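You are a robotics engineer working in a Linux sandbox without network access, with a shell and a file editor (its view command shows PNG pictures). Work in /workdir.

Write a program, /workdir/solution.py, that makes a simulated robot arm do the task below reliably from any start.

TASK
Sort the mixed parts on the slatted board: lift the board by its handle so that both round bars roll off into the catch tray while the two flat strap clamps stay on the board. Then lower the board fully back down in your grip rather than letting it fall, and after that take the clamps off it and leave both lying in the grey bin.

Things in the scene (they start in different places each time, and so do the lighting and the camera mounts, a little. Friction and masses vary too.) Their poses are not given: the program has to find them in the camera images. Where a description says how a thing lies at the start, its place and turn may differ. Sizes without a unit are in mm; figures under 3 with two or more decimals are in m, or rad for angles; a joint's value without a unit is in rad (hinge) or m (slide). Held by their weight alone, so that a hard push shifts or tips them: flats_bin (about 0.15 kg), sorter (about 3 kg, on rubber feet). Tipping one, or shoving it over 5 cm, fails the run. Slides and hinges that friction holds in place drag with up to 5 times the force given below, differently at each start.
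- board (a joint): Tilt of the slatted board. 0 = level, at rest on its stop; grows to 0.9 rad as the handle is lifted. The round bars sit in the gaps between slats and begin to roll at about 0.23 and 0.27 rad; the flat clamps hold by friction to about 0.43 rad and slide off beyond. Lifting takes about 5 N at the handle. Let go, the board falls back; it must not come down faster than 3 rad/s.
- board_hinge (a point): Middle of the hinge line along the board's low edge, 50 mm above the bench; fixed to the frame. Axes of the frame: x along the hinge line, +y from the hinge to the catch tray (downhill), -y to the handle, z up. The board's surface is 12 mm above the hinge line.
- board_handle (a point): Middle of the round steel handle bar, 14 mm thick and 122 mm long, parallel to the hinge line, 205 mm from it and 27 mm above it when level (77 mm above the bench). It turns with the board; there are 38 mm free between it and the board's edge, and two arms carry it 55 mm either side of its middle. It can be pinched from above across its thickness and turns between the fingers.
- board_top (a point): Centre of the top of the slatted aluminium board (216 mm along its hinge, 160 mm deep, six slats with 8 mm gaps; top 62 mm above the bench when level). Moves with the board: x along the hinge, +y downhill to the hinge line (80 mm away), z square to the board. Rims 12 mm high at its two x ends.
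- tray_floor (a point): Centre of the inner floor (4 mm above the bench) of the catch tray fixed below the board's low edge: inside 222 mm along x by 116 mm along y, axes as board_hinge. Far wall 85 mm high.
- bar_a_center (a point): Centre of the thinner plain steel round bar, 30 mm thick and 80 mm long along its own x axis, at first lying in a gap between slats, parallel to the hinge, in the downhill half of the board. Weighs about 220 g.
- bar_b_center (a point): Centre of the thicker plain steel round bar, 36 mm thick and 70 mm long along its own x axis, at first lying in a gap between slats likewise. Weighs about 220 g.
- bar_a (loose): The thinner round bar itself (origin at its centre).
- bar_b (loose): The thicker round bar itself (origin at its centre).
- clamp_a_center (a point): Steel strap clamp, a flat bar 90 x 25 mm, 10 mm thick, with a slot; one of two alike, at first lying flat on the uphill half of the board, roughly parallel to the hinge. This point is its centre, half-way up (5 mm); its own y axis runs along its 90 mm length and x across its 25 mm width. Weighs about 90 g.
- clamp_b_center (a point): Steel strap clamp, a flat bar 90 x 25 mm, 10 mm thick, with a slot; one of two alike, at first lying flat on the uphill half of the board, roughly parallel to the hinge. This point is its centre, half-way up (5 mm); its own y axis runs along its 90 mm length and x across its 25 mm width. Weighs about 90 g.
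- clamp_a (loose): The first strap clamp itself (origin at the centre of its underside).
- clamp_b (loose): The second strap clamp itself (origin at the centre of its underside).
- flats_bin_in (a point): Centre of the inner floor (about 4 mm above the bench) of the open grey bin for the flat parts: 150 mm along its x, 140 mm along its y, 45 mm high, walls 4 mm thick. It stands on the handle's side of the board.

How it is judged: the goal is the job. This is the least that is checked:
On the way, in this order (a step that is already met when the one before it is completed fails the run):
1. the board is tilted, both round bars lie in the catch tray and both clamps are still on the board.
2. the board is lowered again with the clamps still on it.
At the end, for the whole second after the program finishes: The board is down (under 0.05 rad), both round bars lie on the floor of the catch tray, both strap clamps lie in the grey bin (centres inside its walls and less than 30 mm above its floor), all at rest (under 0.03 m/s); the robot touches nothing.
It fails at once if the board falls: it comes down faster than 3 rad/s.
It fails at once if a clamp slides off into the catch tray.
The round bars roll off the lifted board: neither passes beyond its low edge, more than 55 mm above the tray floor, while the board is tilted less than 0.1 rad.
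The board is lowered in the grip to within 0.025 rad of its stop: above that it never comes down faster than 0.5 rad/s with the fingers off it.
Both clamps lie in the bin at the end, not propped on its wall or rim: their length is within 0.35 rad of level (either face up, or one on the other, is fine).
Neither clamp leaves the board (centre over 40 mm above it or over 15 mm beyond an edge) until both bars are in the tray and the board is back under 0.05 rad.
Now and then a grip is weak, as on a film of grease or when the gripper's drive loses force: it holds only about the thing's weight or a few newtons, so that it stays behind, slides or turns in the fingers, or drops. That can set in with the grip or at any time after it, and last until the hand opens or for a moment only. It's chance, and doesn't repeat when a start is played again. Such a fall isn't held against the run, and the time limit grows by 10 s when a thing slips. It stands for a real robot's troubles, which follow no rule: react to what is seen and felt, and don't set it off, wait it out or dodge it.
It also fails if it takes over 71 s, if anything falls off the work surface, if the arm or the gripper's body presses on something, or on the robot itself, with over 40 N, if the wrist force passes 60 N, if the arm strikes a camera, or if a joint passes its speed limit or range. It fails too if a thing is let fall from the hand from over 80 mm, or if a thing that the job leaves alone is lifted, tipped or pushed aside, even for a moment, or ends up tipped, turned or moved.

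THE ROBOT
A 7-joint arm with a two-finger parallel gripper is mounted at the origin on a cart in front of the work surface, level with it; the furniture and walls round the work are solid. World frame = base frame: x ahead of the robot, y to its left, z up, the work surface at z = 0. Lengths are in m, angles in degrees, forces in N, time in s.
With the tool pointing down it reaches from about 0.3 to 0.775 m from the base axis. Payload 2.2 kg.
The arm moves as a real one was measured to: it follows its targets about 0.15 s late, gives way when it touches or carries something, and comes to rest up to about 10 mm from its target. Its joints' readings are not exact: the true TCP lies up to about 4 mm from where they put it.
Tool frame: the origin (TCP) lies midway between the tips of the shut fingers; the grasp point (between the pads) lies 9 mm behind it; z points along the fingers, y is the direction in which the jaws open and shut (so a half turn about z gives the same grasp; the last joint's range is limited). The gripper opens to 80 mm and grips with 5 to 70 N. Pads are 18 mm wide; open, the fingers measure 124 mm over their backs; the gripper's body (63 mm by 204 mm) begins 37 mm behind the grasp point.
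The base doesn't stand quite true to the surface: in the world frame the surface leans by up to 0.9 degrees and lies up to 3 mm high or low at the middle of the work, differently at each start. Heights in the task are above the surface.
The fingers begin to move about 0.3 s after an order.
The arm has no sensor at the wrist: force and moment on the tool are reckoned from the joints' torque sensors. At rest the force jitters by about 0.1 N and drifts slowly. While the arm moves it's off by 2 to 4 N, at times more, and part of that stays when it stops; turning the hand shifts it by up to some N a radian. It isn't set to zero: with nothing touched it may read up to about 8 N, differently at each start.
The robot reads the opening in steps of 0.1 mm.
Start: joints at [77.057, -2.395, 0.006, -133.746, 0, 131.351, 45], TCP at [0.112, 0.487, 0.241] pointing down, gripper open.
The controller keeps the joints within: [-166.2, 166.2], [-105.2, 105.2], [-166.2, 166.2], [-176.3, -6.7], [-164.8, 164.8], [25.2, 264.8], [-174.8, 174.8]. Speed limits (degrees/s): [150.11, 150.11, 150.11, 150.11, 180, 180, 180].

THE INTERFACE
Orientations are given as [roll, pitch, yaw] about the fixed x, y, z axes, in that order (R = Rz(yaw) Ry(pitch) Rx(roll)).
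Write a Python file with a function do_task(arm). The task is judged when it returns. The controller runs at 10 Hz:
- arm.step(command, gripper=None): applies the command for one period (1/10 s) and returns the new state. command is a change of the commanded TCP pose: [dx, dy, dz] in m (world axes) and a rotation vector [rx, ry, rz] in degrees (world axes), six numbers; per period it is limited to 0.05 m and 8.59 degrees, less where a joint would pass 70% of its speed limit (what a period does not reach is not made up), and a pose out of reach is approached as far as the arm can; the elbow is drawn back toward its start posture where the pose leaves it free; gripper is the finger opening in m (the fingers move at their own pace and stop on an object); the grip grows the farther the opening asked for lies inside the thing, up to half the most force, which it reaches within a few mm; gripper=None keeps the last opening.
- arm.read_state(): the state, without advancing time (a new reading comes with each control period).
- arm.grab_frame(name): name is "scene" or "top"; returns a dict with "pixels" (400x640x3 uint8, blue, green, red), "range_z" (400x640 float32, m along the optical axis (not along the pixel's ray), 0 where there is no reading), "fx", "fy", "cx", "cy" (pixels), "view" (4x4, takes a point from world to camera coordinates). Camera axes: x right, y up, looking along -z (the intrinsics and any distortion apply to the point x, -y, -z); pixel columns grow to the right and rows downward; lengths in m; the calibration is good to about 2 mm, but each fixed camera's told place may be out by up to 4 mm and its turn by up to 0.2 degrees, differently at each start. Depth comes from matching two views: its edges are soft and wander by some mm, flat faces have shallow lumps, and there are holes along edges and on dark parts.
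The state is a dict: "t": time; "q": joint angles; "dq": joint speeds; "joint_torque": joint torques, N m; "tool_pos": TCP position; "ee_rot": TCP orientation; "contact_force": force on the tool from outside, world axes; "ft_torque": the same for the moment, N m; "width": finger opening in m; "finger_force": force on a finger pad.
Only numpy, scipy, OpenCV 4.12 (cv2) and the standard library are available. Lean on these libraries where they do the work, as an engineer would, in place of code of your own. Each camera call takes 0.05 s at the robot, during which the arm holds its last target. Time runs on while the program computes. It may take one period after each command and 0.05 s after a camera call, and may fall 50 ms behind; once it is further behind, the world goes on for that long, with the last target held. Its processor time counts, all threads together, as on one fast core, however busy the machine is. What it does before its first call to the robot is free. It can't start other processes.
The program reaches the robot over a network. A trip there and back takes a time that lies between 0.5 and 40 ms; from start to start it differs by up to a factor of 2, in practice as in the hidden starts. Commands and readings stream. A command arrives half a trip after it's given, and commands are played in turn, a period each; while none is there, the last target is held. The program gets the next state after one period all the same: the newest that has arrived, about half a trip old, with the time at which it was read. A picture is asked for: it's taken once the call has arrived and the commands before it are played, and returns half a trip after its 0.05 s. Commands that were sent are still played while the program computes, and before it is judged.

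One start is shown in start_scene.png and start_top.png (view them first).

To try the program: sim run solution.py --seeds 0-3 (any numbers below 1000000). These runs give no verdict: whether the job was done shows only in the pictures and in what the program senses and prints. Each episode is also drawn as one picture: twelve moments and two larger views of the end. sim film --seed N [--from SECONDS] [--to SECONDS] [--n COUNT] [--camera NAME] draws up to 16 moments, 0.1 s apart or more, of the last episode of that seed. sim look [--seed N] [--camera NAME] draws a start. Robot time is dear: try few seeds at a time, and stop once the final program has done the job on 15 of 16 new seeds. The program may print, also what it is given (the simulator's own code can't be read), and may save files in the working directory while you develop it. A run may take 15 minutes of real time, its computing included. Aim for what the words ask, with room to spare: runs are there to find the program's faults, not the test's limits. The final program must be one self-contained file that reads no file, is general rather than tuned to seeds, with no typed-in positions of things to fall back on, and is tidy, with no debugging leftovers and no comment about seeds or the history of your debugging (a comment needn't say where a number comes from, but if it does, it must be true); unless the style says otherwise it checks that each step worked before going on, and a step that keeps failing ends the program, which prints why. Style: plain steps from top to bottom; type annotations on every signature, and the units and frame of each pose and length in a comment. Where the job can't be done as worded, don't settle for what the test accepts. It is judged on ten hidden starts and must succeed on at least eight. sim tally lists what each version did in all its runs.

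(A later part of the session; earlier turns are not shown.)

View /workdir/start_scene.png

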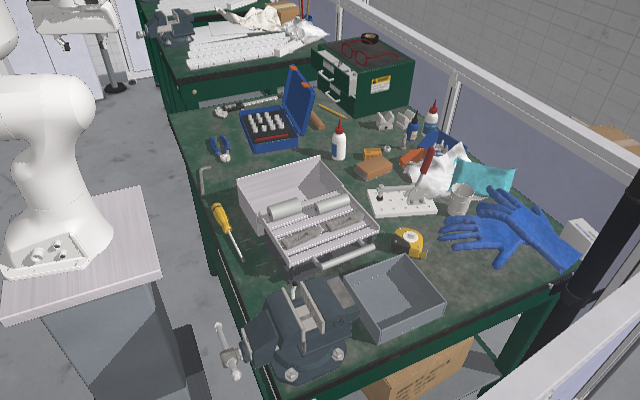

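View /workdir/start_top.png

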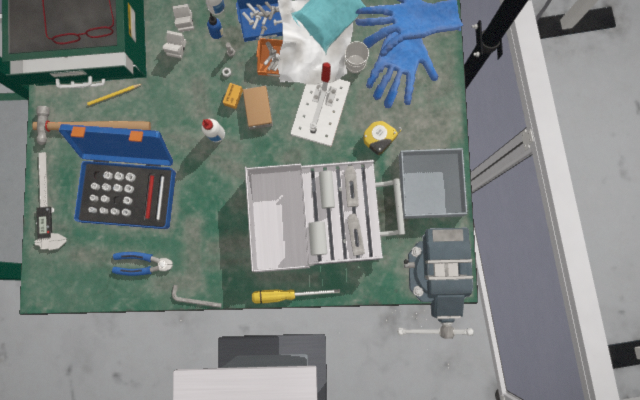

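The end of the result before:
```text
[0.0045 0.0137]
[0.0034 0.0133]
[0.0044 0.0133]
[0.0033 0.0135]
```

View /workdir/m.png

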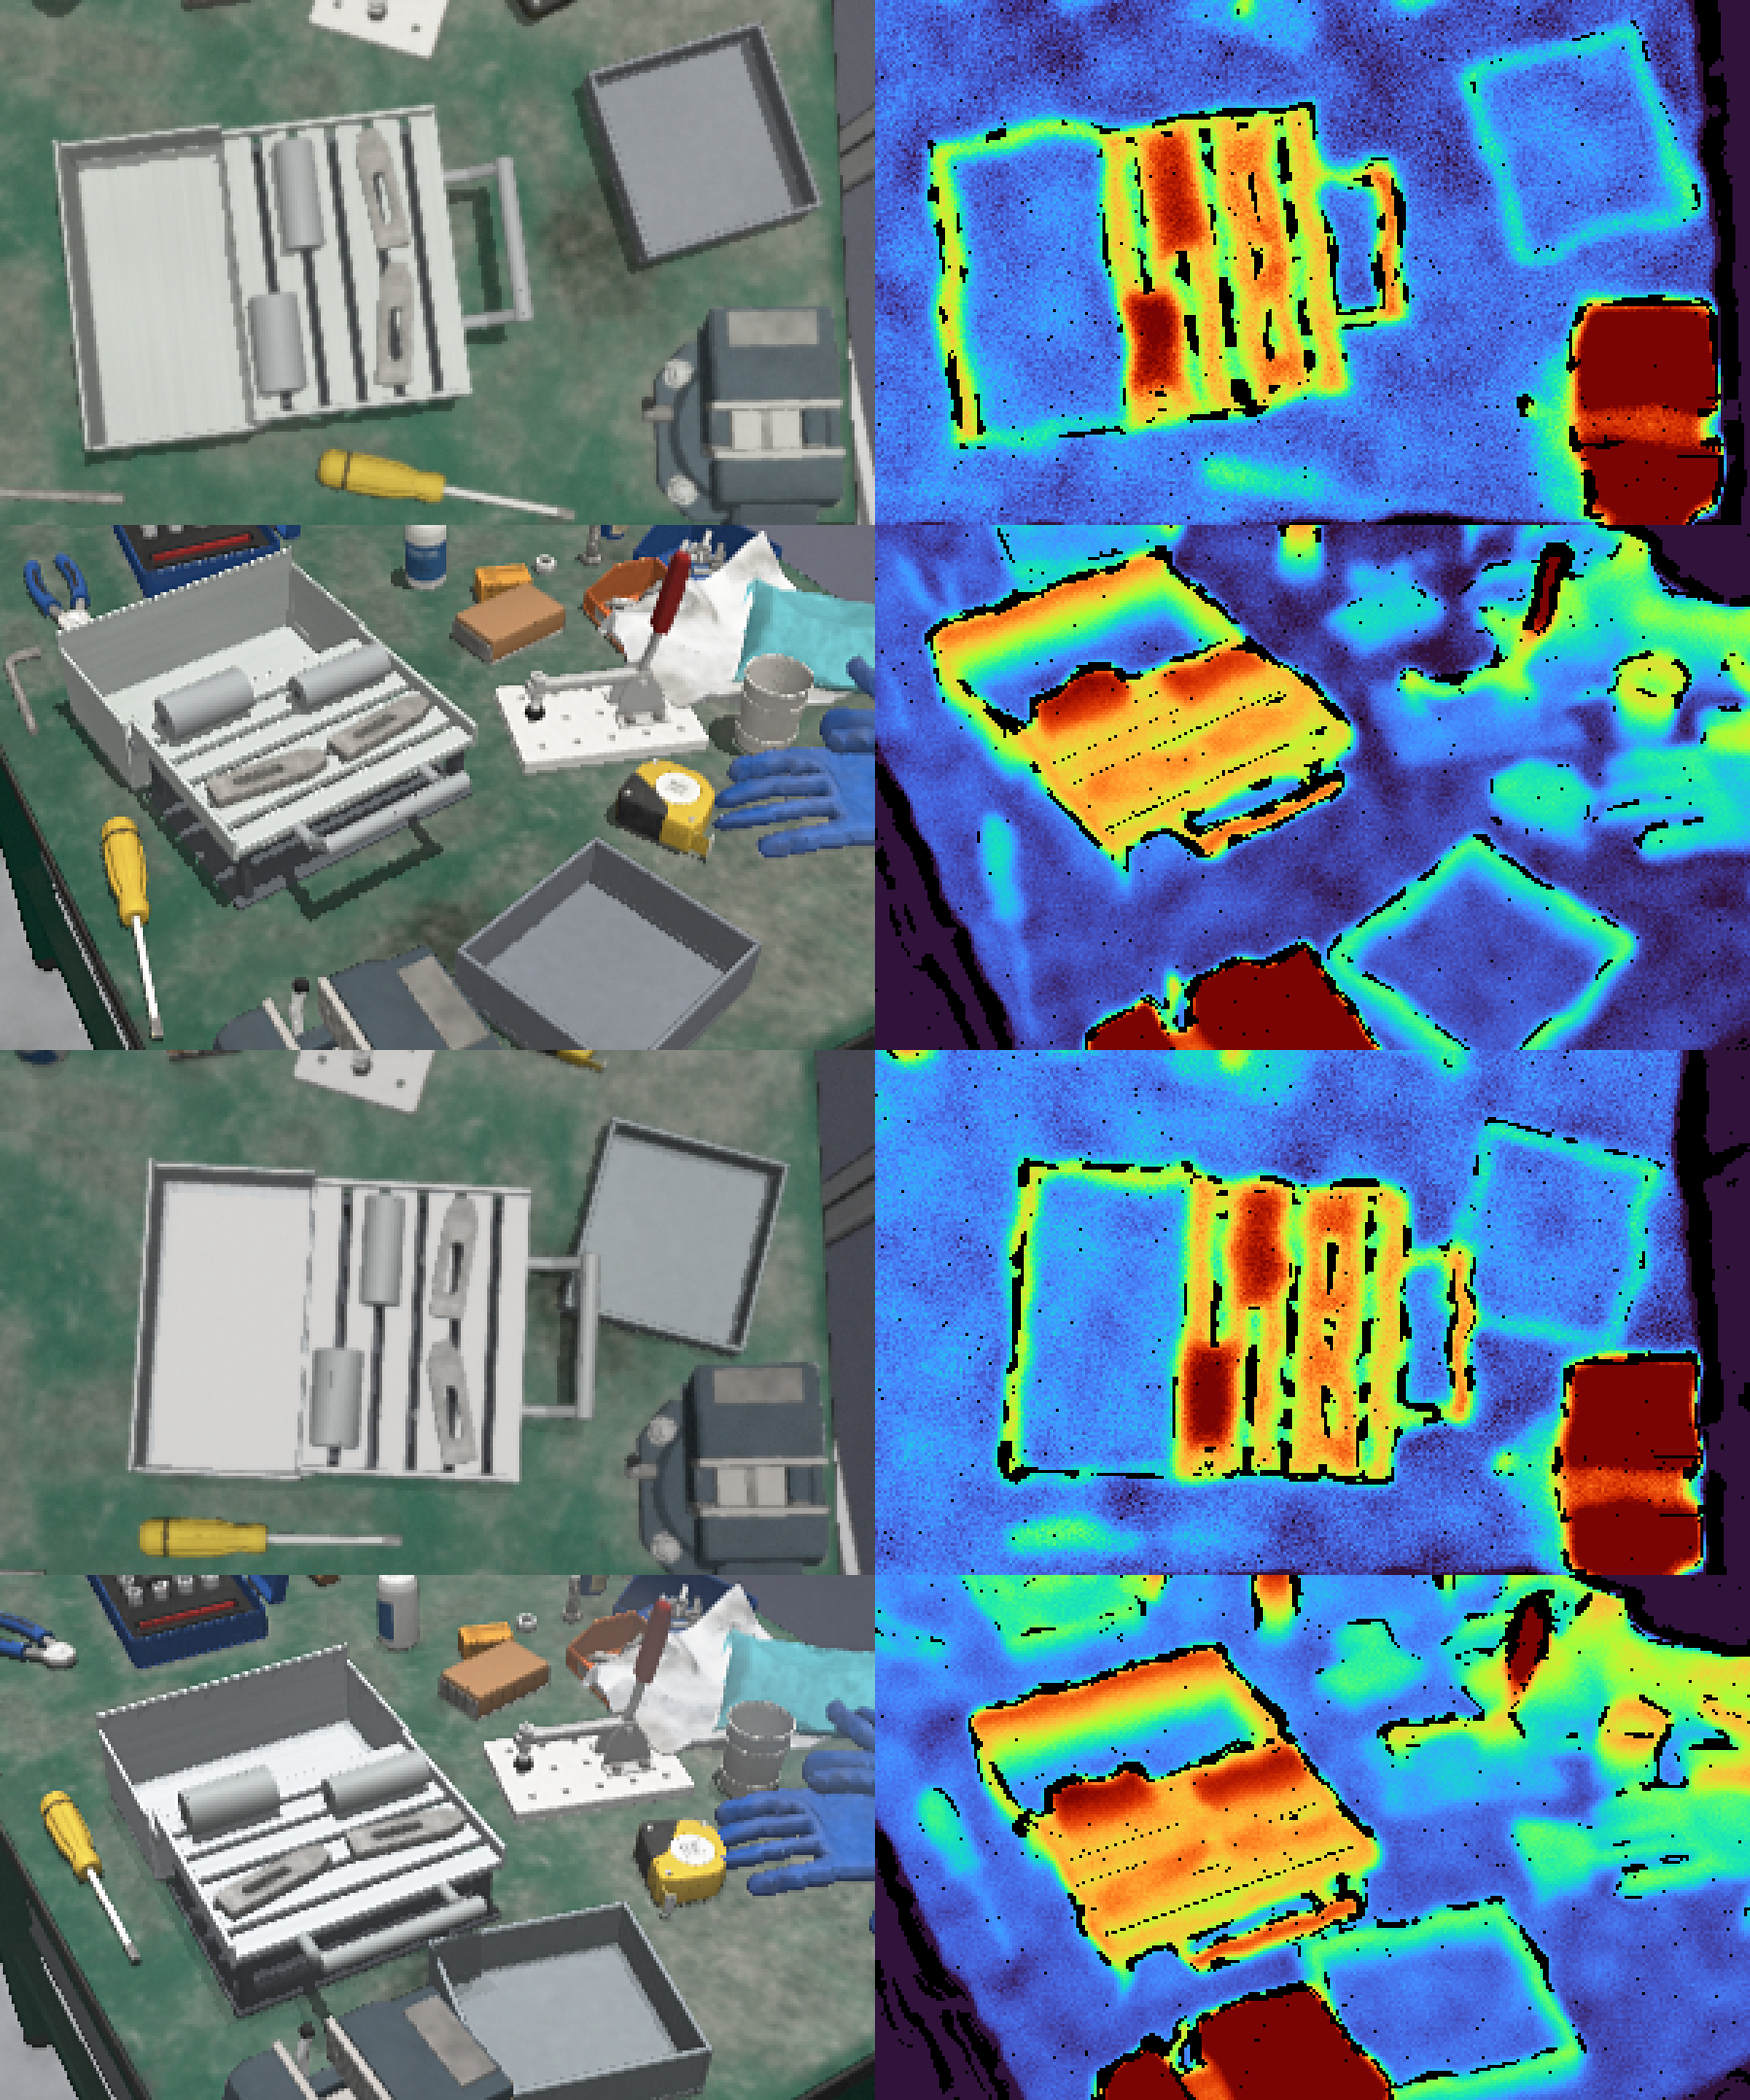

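```bash
cd /workdir; cat > v3.py <<'E'
import pickle,numpy as np,cv2,time
np.set_printoptions(precision=4,suppress=True)
D=[pickle.load(open(f'data/g{i}.pkl','rb')) for i in range(8)]
def cloud(fs):
    f=fs[0];Z=np.array([g['range_z'] for g in fs]);n=(Z>0).sum(0);z=Z.sum(0)/np.maximum(n,1)
    v,u=np.mgrid[:400,:640]
    P=np.stack([(u-f['cx'])/f['fx']*z,-(v-f['cy'])/f['fy']*z,-z],-1)
    T=np.linalg.inv(f['view']);return (P@T[:3,:3].T+T[:3,3])[n>0]
def plane(P):
    P=P[(P[:,0]>.3)&(P[:,0]<.85)&(abs(P[:,1])<.5)&(abs(P[:,2])<.03)][::5]
    c=np.zeros(3);A=np.c_[P[:,:2],np.ones(len(P))]
    for tol in(.015,.01,.006,.005,.004,.004):
        m=abs(A@c-P[:,2])<tol;c=np.linalg.lstsq(A[m],P[m,2],rcond=None)[0]
    return c
out=[]
for i,d in enumerate(D):
    r=[]
    for c in('top','scene'):
        P=cloud(d[c]);pl=plane(P);print(i,c,np.degrees(pl[:2]),pl@[.5,-.2,1])
        h=P[:,2]-P[:,:2]@pl[:2]-pl[2]
        ij=np.round((P[:,:2]-[.2,-.7])/.004).astype(int);m=(ij>=0).all(1)&(ij[:,0]<175)&(ij[:,1]<325)
        H=np.full((175,325),-1.);np.maximum.at(H,(ij[m,0],ij[m,1]),h[m])
        im=cv2.applyColorMap(np.clip((H+.01)/.21*255,0,255).astype('uint8'),cv2.COLORMAP_TURBO);im[H<-.9]=0
        r.append(cv2.resize(im[::-1,::-1],None,fx=3,fy=3,interpolation=0))
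        if c=='top':print(' vise',np.percentile(H[25:60,50:90],[90,99]))
    if i in(2,5,7):out.append(np.hstack(r))
cv2.imwrite('m.png',np.vstack(out))
E
python3 v3.py
```

View /workdir/m.png

```text
0 top [-0.6925  0.0975] 0.00412298031060854
 vise [0.121  0.1243]
0 scene [-0.5857  0.1468] -0.0013831399045223973
1 top [ 0.8701 -0.0133] 0.0023935528710720315
 vise [0.1193 0.1248]
1 scene [1.1759 0.2378] -0.007759981410158883
2 top [0.1019 0.5567] -0.0009297239064492149
 vise [0.1212 0.1247]
2 scene [0.0271 0.7962] 0.011377165052701263
3 top [0.2435 0.5782] -0.0003953880096721759
 vise [0.12   0.1229]
3 scene [0.3377 0.9092] 0.0010730252857660014
4 top [-0.3903  0.0157] 0.0072709648661828975
 vise [0.1189 0.1219]
4 scene [-0.3411  0.2309] 0.005109845504295388
5 top [-0.5561 -0.1847] 0.0016826688142301607
 vise [0.1197 0.1228]
5 scene [-0.5518 -0.2341] 0.008611440363530246
6 top [-0.049  0.652] -0.0025785716744207445
 vise [0.1183 0.1217]
6 scene [-0.0421  0.6935] -0.0011945616727653556
7 top [0.6159 0.6059] 0.006299654801012107
 vise [0.1197 0.1235]
7 scene [0.3919 0.7971] 0.0036475755125465062
```

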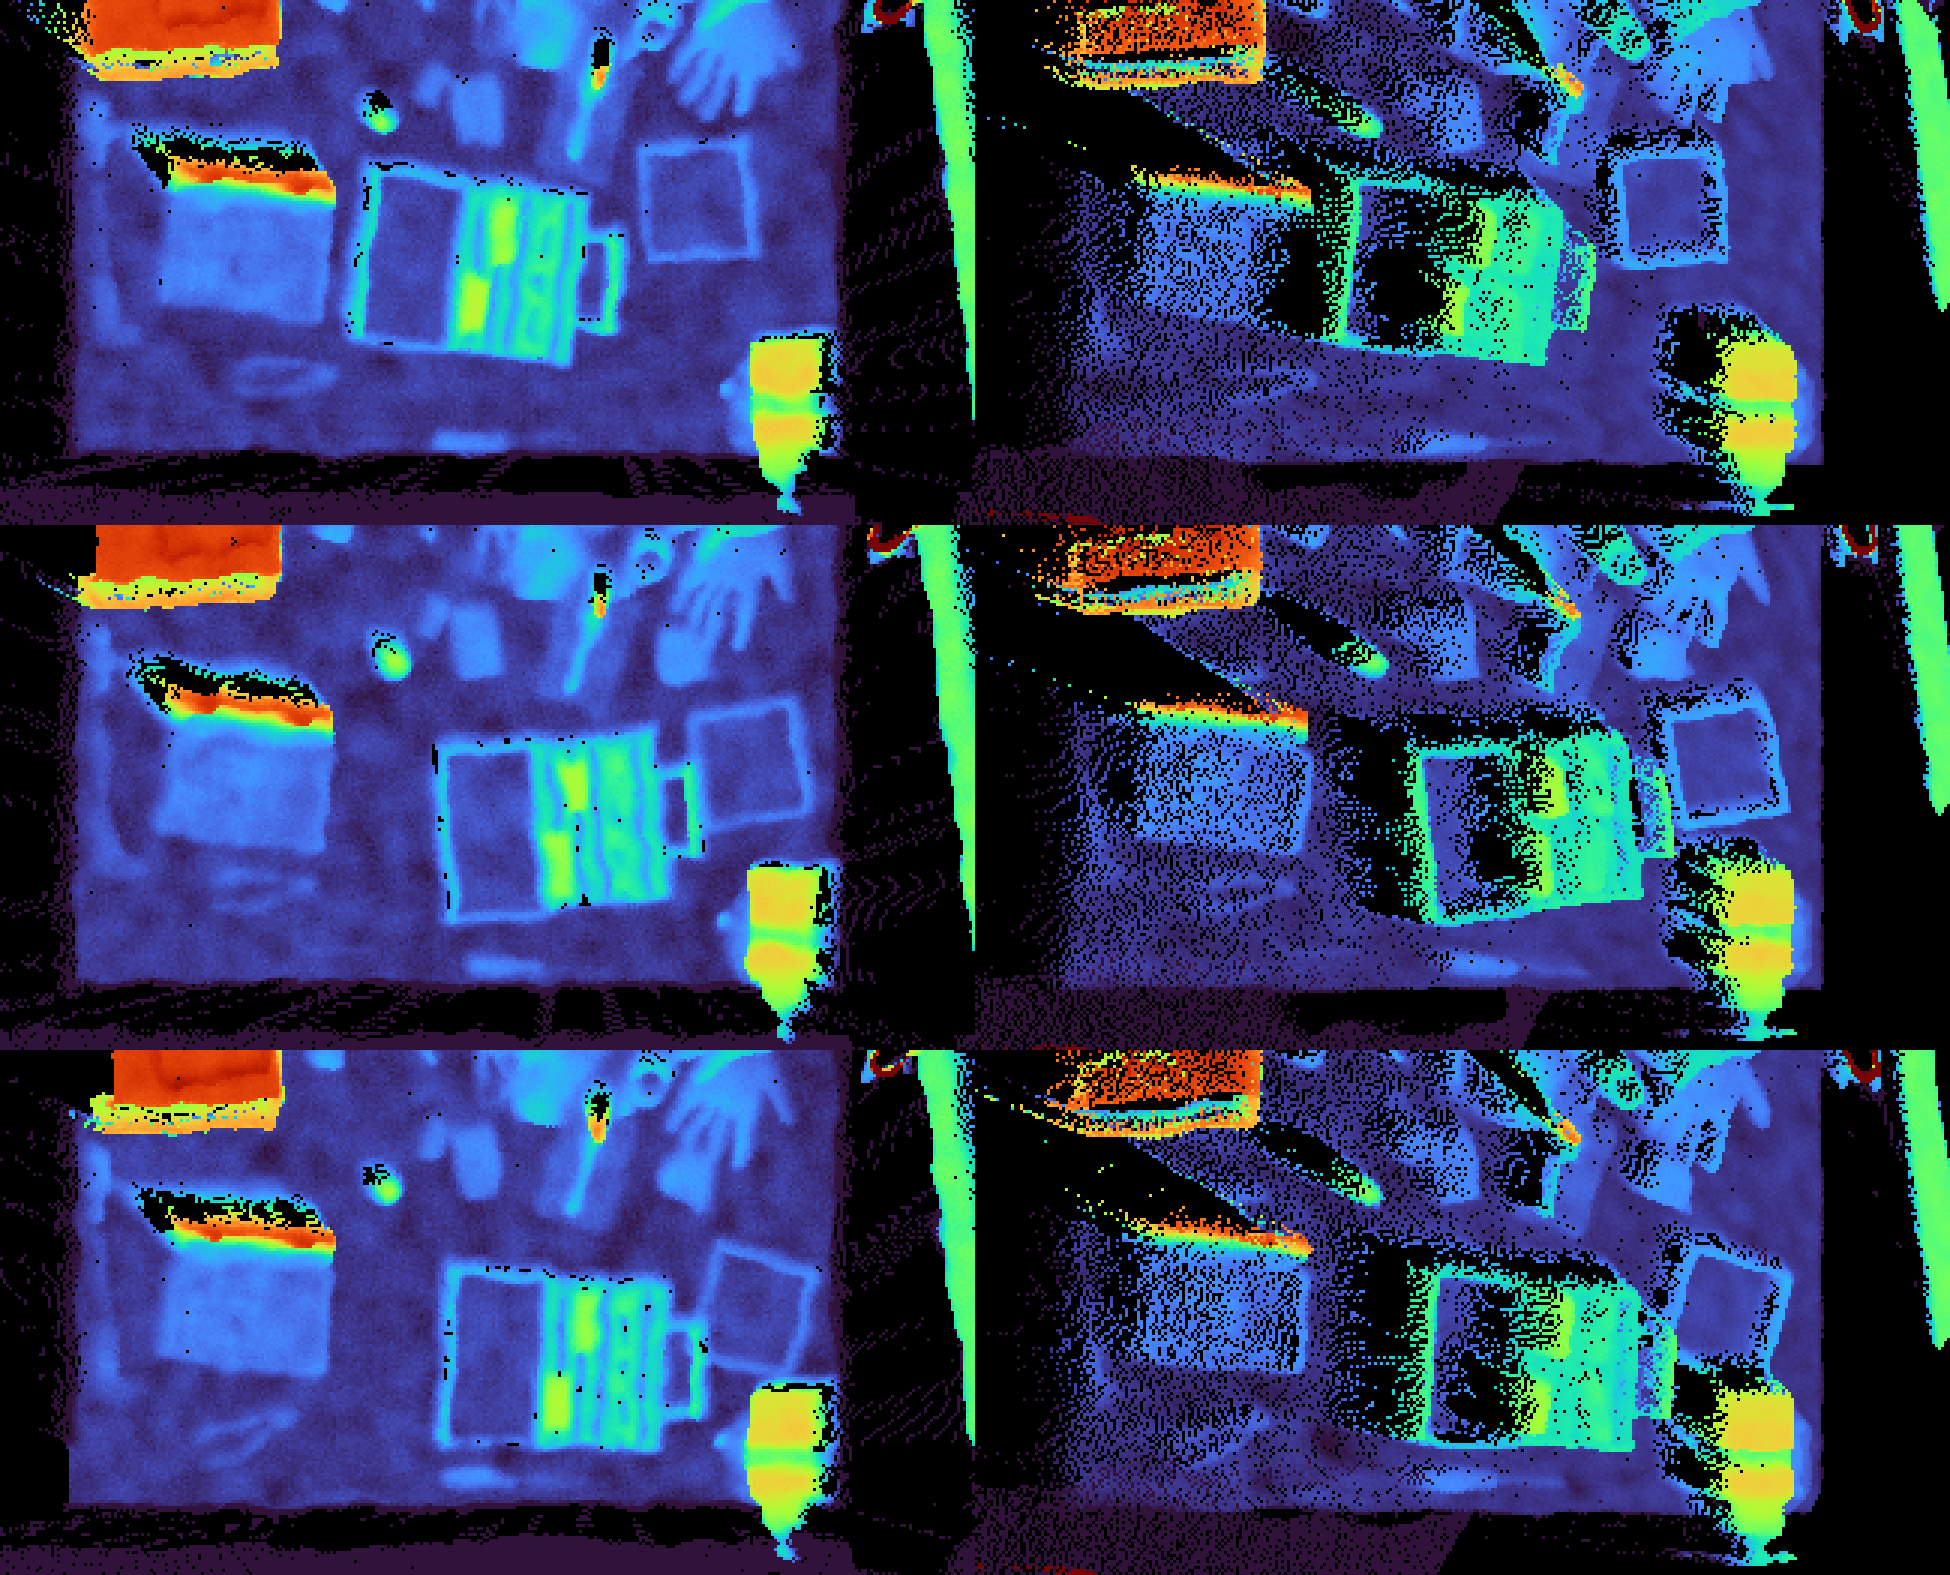

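```bash
cd /workdir; cat > per.py <<'E'
from __future__ import annotations

from dataclasses import dataclass
from typing import Any, Callable, Iterable

import cv2
import numpy as np
from scipy import ndimage
from scipy.spatial.transform import Rotation

cv2.setNumThreads(1)

Box = tuple[float, float, float, float]  # x from, x to, y from, y to; m, in a thing's own frame

# Sorter frame: origin under the middle of the hinge line, x along it, +y to the tray. All in m.
HINGE_HEIGHT = 0.050
BOARD_HEIGHT = 0.062
BOARD: Box = (-0.108, 0.108, -0.160, 0.0)
GAPS: list[Box] = [(-0.105, 0.105, -0.028 * k, -0.028 * k + 0.008) for k in range(1, 6)]
TRAY: Box = (-0.111, 0.111, 0.004, 0.120)
HANDLE: Box = (-0.061, 0.061, -0.212, -0.198)
BIN: Box = (-0.075, 0.075, -0.070, 0.070)
BIN_HEIGHT = 0.045
CLAMP: Box = (-0.045, 0.045, -0.0125, 0.0125)

@dataclass
class Pose:
    """A thing's place on the bench."""
    xy: np.ndarray  # m, world
    yaw: float  # rad, from the world's x axis to the thing's

    def to_world(self, local: Any) -> np.ndarray:
        c, s = np.cos(self.yaw), np.sin(self.yaw)
        return np.asarray(local) @ np.array([[c, s], [-s, c]]) + self.xy

    def to_local(self, world: Any) -> np.ndarray:
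        c, s = np.cos(self.yaw), np.sin(self.yaw)
        return (np.asarray(world) - self.xy) @ np.array([[c, -s], [s, c]])

def grid(centre, half, cell):
    n = round(half / cell)
    return np.moveaxis(np.mgrid[-n:n + 1, -n:n + 1], 0, -1) * cell + centre

def inside(p, box, grow=0.0):
    x, y = p[..., 0], p[..., 1]
    return (x > box[0] - grow) & (x < box[1] + grow) & (y > box[2] - grow) & (y < box[3] + grow)

def cloud(fs):
    f=fs[0];Z=np.array([g['range_z'] for g in fs]);n=(Z>0).sum(0);z=Z.sum(0)/np.maximum(n,1)
    v,u=np.mgrid[:400,:640]
    P=np.stack([(u-f['cx'])/f['fx']*z,-(v-f['cy'])/f['fy']*z,-z],-1)
    T=np.linalg.inv(f['view']);return (P@T[:3,:3].T+T[:3,3])[n>0]
def plane(P):
    P=P[(P[:,0]>.3)&(P[:,0]<.85)&(abs(P[:,1])<.5)&(abs(P[:,2])<.03)][::5]
    c=np.zeros(3);A=np.c_[P[:,:2],np.ones(len(P))]
    for tol in(.015,.01,.006,.005,.004,.004):
        m=abs(A@c-P[:,2])<tol;c=np.linalg.lstsq(A[m],P[m,2],rcond=None)[0]
    return c
class View:
    def __init__(s,fs,pl=None):
        s.f=fs[0];P=cloud(fs);s.pl=plane(P) if pl is None else pl
        s.img=np.mean([f['pixels'] for f in fs],0,dtype=np.float32)
        h=P[:,2]-P[:,:2]@s.pl[:2]-s.pl[2]
        ij=np.round((P[:,:2]-[0,-.8])/.004).astype(int);m=(ij>=0).all(1)&(ij[:,0]<250)&(ij[:,1]<400)
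        H=np.full((250,400),-9.,np.float32);np.maximum.at(H,(ij[m,0],ij[m,1]),h[m])
        idx=ndimage.distance_transform_edt(H<-8,return_distances=False,return_indices=True)
        s.H=np.maximum(H[tuple(idx)],0)
    def height(s,xy):
        ij=((xy-[0,-.8])/.004).astype(np.float32)
        return cv2.remap(s.H,ij[...,1],ij[...,0],cv2.INTER_LINEAR)
    def colour(s,xy,h):
        f=s.f;P=np.dstack([xy,xy@s.pl[:2]+s.pl[2]+h])@f['view'][:3,:3].T+f['view'][:3,3]
        u=f['cx']-f['fx']*P[...,0]/P[...,2];v=f['cy']+f['fy']*P[...,1]/P[...,2]
        return cv2.remap(s.img,u.astype('f4'),v.astype('f4'),cv2.INTER_LINEAR)
def match(img,pts,tmpl,yaws):
    n=tmpl.shape[0]//2;best=(-9,None)
    for y in yaws:
        t=cv2.warpAffine(tmpl.astype('f4'),cv2.getRotationMatrix2D((n,n),np.degrees(y),1),tmpl.shape)
        r=cv2.matchTemplate(img.astype('f4'),t,cv2.TM_CCORR)
        _,v,_,(j,i)=cv2.minMaxLoc(r)
        if v>best[0]:best=(v,Pose(pts[i+n,j+n],y))
    return best
def contrast(a,b): return a/a.sum()-b/b.sum()
def find_sorter(V):
    pts=grid([.5,0],.6,.006);H=np.minimum(V.height(pts),.062)
    t=grid([0,-.04],.22,.006)
    hi=inside(t,BOARD)|inside(t,HANDLE)|inside(t,TRAY,.008)&~inside(t,TRAY,-.004)
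    lo=inside(t,TRAY,-.015)|inside(t,(-.13,.13,-.19,0))&~inside(t,BOARD,.006)
    s1,p=match(H,pts,contrast(hi,lo),np.radians(np.arange(-180,180,5)))
    c=p.to_world([0,.04-.08])
    pts=grid(c,.2,.001);g=V.colour(pts,BOARD_HEIGHT).min(-1)
    t=grid([0,-.08],.18,.001)
    gaps=np.any([inside(t,b) for b in GAPS],0)
    T=contrast(inside(t,BOARD)&~gaps,gaps)+contrast(inside(t,(-.112,.112,-.16,-.01))&~inside(t,BOARD,-.006),inside(t,(-.118,.118,-.166,-.01))&~inside(t,(-.112,.112,-.16,0)))
    s2,q=match(g,pts,T,p.yaw+np.radians(np.arange(-5,5.1,.5)))
    print(s1,s2,(q.xy-c)*1e3,np.degrees([p.yaw,q.yaw]))
    return Pose(q.to_world([0,.08]),q.yaw)
def find_bin(V,S):
    pts=grid(S.to_world([0,-.3]),.33,.004);H=np.minimum(V.height(pts),.025);H[inside(S.to_local(pts),(-.12,.12,-.215,.13))]=.01
    t=grid([0,0],.12,.004)
    s,p=match(H,pts,contrast(inside(t,BIN,.006)&~inside(t,BIN,-.006),inside(t,BIN,-.014)|inside(t,BIN,.022)&~inside(t,BIN,.012)),np.radians(np.arange(-90,90,3)))
    print(' bin',s,p);return p
if __name__=='__main__':
  import pickle,time
  out=[]
  for i in range(8):
    d=pickle.load(open(f'data/g{i}.pkl','rb'));t0=time.process_time();V=View(d['top']);S=find_sorter(V);B=find_bin(V,S);print(time.process_time()-t0)
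    t=grid([0,-.06],.19,.0008);im=V.colour(S.to_world(t),.065).astype('u1')
    for b in [BOARD,TRAY,HANDLE]+GAPS: im[inside(t,b,.0004)&~inside(t,b,-.0004)]=(0,0,255)
    t=grid([0,0],.095,.0004);i2=V.colour(B.to_world(t),.045).astype('u1');i2[inside(t,BIN,.0003)&~inside(t,BIN,-.0003)]=(0,0,255)
    out.append(np.hstack([im,i2[:len(im)]]))
  cv2.imwrite('m.png',np.vstack([np.hstack(out[i:i+2]) for i in range(0,8,2)]))
E
python3 per.py
```

View /workdir/m.png

```text
0.042457424104213715 141.9273681640625 [-1.  5.] [5. 6.]
 bin 0.01292876061052084 Pose(xy=array([ 0.57548249, -0.4116426 ]), yaw=np.float64(0.2617993877991494))
0.5083848599999999
0.04187420755624771 147.5323486328125 [1. 5.] [0. 1.]
 bin 0.013040333986282349 Pose(xy=array([ 0.60083953, -0.35696649]), yaw=np.float64(0.2617993877991494))
0.48513464000000006
0.04190797358751297 177.5288848876953 [ 3. -1.] [-10.  -7.]
 bin 0.013214992359280586 Pose(xy=array([ 0.62924282, -0.33275246]), yaw=np.float64(0.05235987755982989))
0.5013946299999998
0.041696880012750626 152.68836975097656 [-4.  0.] [-5.  -5.5]
 bin 0.012949462980031967 Pose(xy=array([ 0.5854277 , -0.38483495]), yaw=np.float64(-0.10471975511965978))
0.44442895000000027
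0.04313340038061142 112.74353790283203 [-4.  2.] [ 0.  -1.5]
 bin 0.011232289485633373 Pose(xy=array([ 0.59224107, -0.32592461]), yaw=np.float64(0.15707963267948966))
0.4811818490000004
0.041901662945747375 133.58531188964844 [-1.  3.] [5.  5.5]
 bin 0.0132269486784935 Pose(xy=array([ 0.5795723 , -0.40183495]), yaw=np.float64(0.15707963267948966))
0.4608977399999996
0.041158564388751984 150.10708618164062 [-4.  6.] [ 0. -3.]
 bin 0.013413986191153526 Pose(xy=array([ 0.54848609, -0.4236985 ]), yaw=np.float64(0.10471975511965978))
0.47669916000000034
0.040997110307216644 152.1022491455078 [-1.  3.] [-5.  -3.5]
 bin 0.009756505489349365 Pose(xy=array([ 0.54808309, -0.40443744]), yaw=np.float64(-0.3141592653589793))
0.4670400500000005
```

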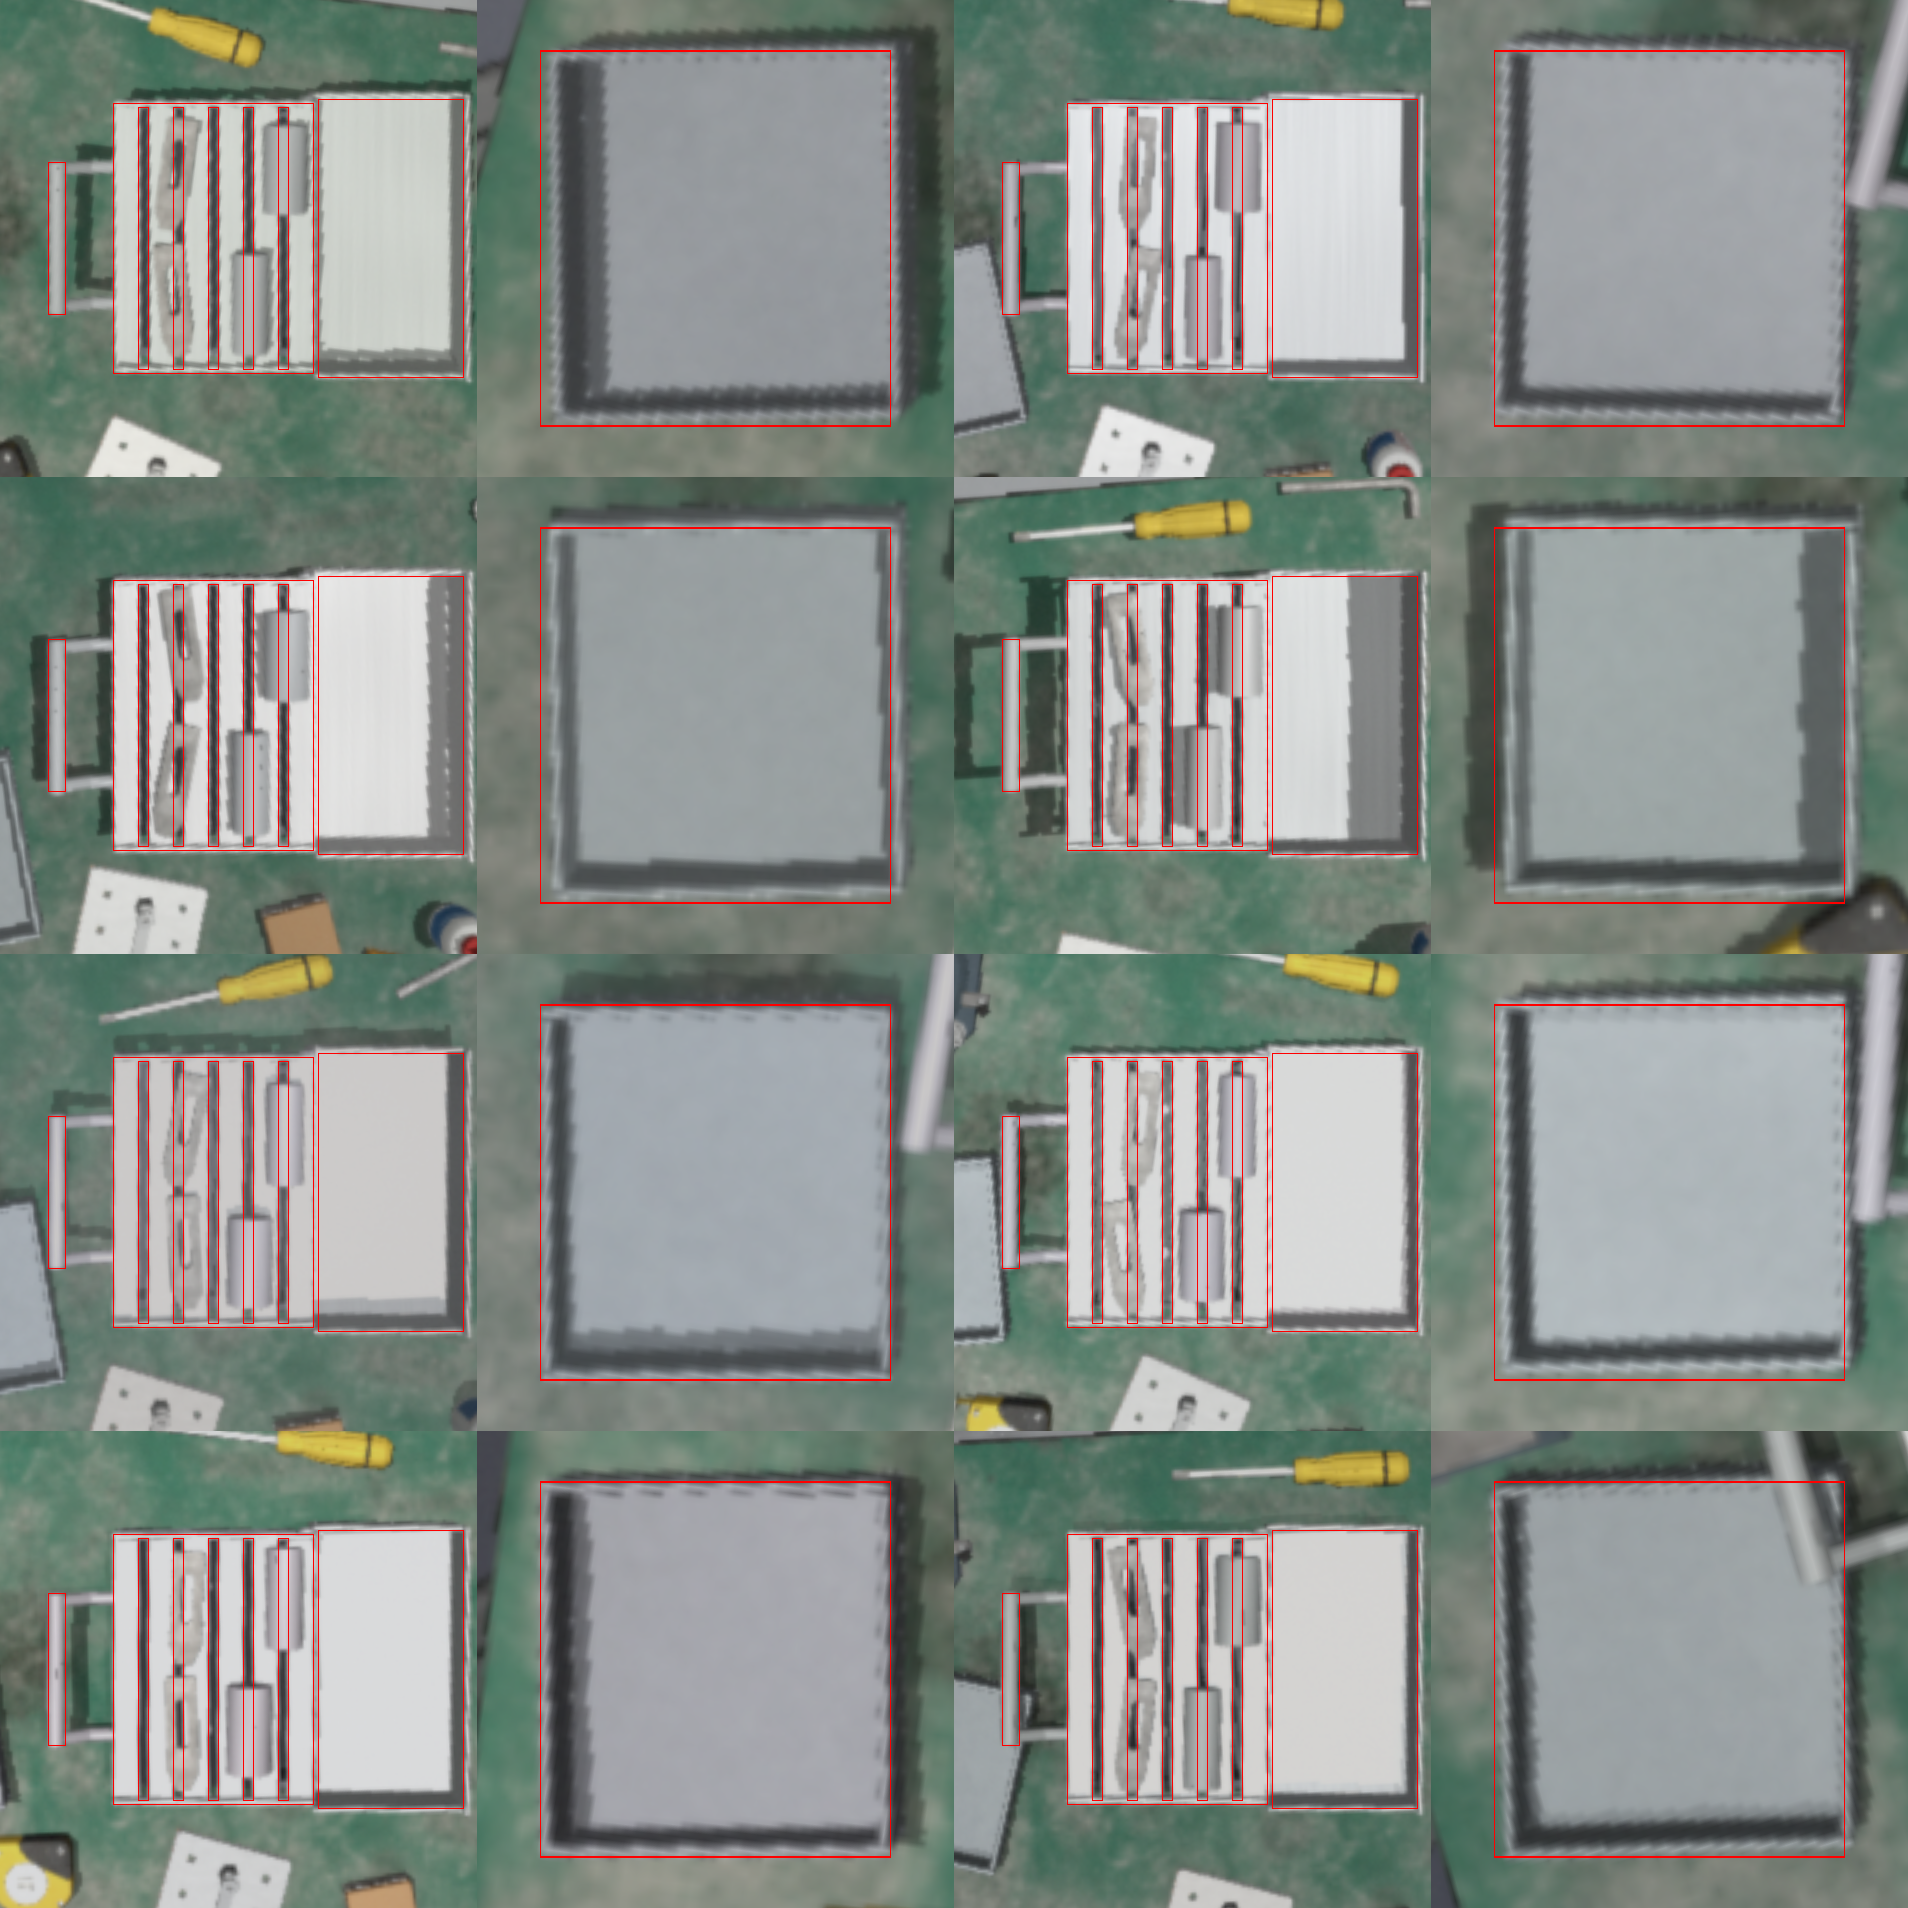

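```bash
cd /workdir; cat > v4.py <<'E'
from per import *
import pickle
out=[]
for i in range(8):
    d=pickle.load(open(f'data/g{i}.pkl','rb'));V=View(d['top']);S=find_sorter(V)
    t=grid([0,-.08],.125,.0008);im=V.colour(S.to_world(t),.072)
    gaps=np.any([inside(t,b,.003) for b in GAPS],0)
    ref=np.median(im[inside(t,(-.1,.1,-.156,-.145))],0)
    n=im/ref; w=(n[...,2]-n[...,0])/n.mean(-1); g=n.mean(-1)
    print(ref)
    f=lambda a:cv2.cvtColor(np.clip(a*255,0,255).astype('u1'),cv2.COLOR_GRAY2BGR)
    out.append(np.hstack([f((g-.5)*1.8),f(w*8+.3),f((V.height(S.to_world(t))-.055)/.025)]))
cv2.imwrite('m.png',np.vstack([np.hstack(out[i:i+2]) for i in range(0,8,2)]))
E
python3 v4.py
```

View /workdir/m.png

```text
0.042457424104213715 141.9273681640625 [-1.  5.] [5. 6.]
[207.97234 214.1237  209.80598]
0.04187420755624771 147.5323486328125 [1. 5.] [0. 1.]
[224.69661 222.51172 220.16147]
0.04190797358751297 177.5288848876953 [ 3. -1.] [-10.  -7.]
[219.77473 220.65625 220.5677 ]
0.041696880012750626 152.68836975097656 [-4.  0.] [-5.  -5.5]
[213.43555 213.68489 211.10417]
0.04313340038061142 112.74353790283203 [-4.  2.] [ 0.  -1.5]
[200.6416  201.5     203.23958]
0.041901662945747375 133.58531188964844 [-1.  3.] [5.  5.5]
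[217.1634  217.81445 216.8854 ]
0.041158564388751984 150.10708618164062 [-4.  6.] [ 0. -3.]
[219.70183 218.41243 217.4974 ]
0.040997110307216644 152.1022491455078 [-1.  3.] [-5.  -3.5]
[209.39583 211.10254 212.07812]
```

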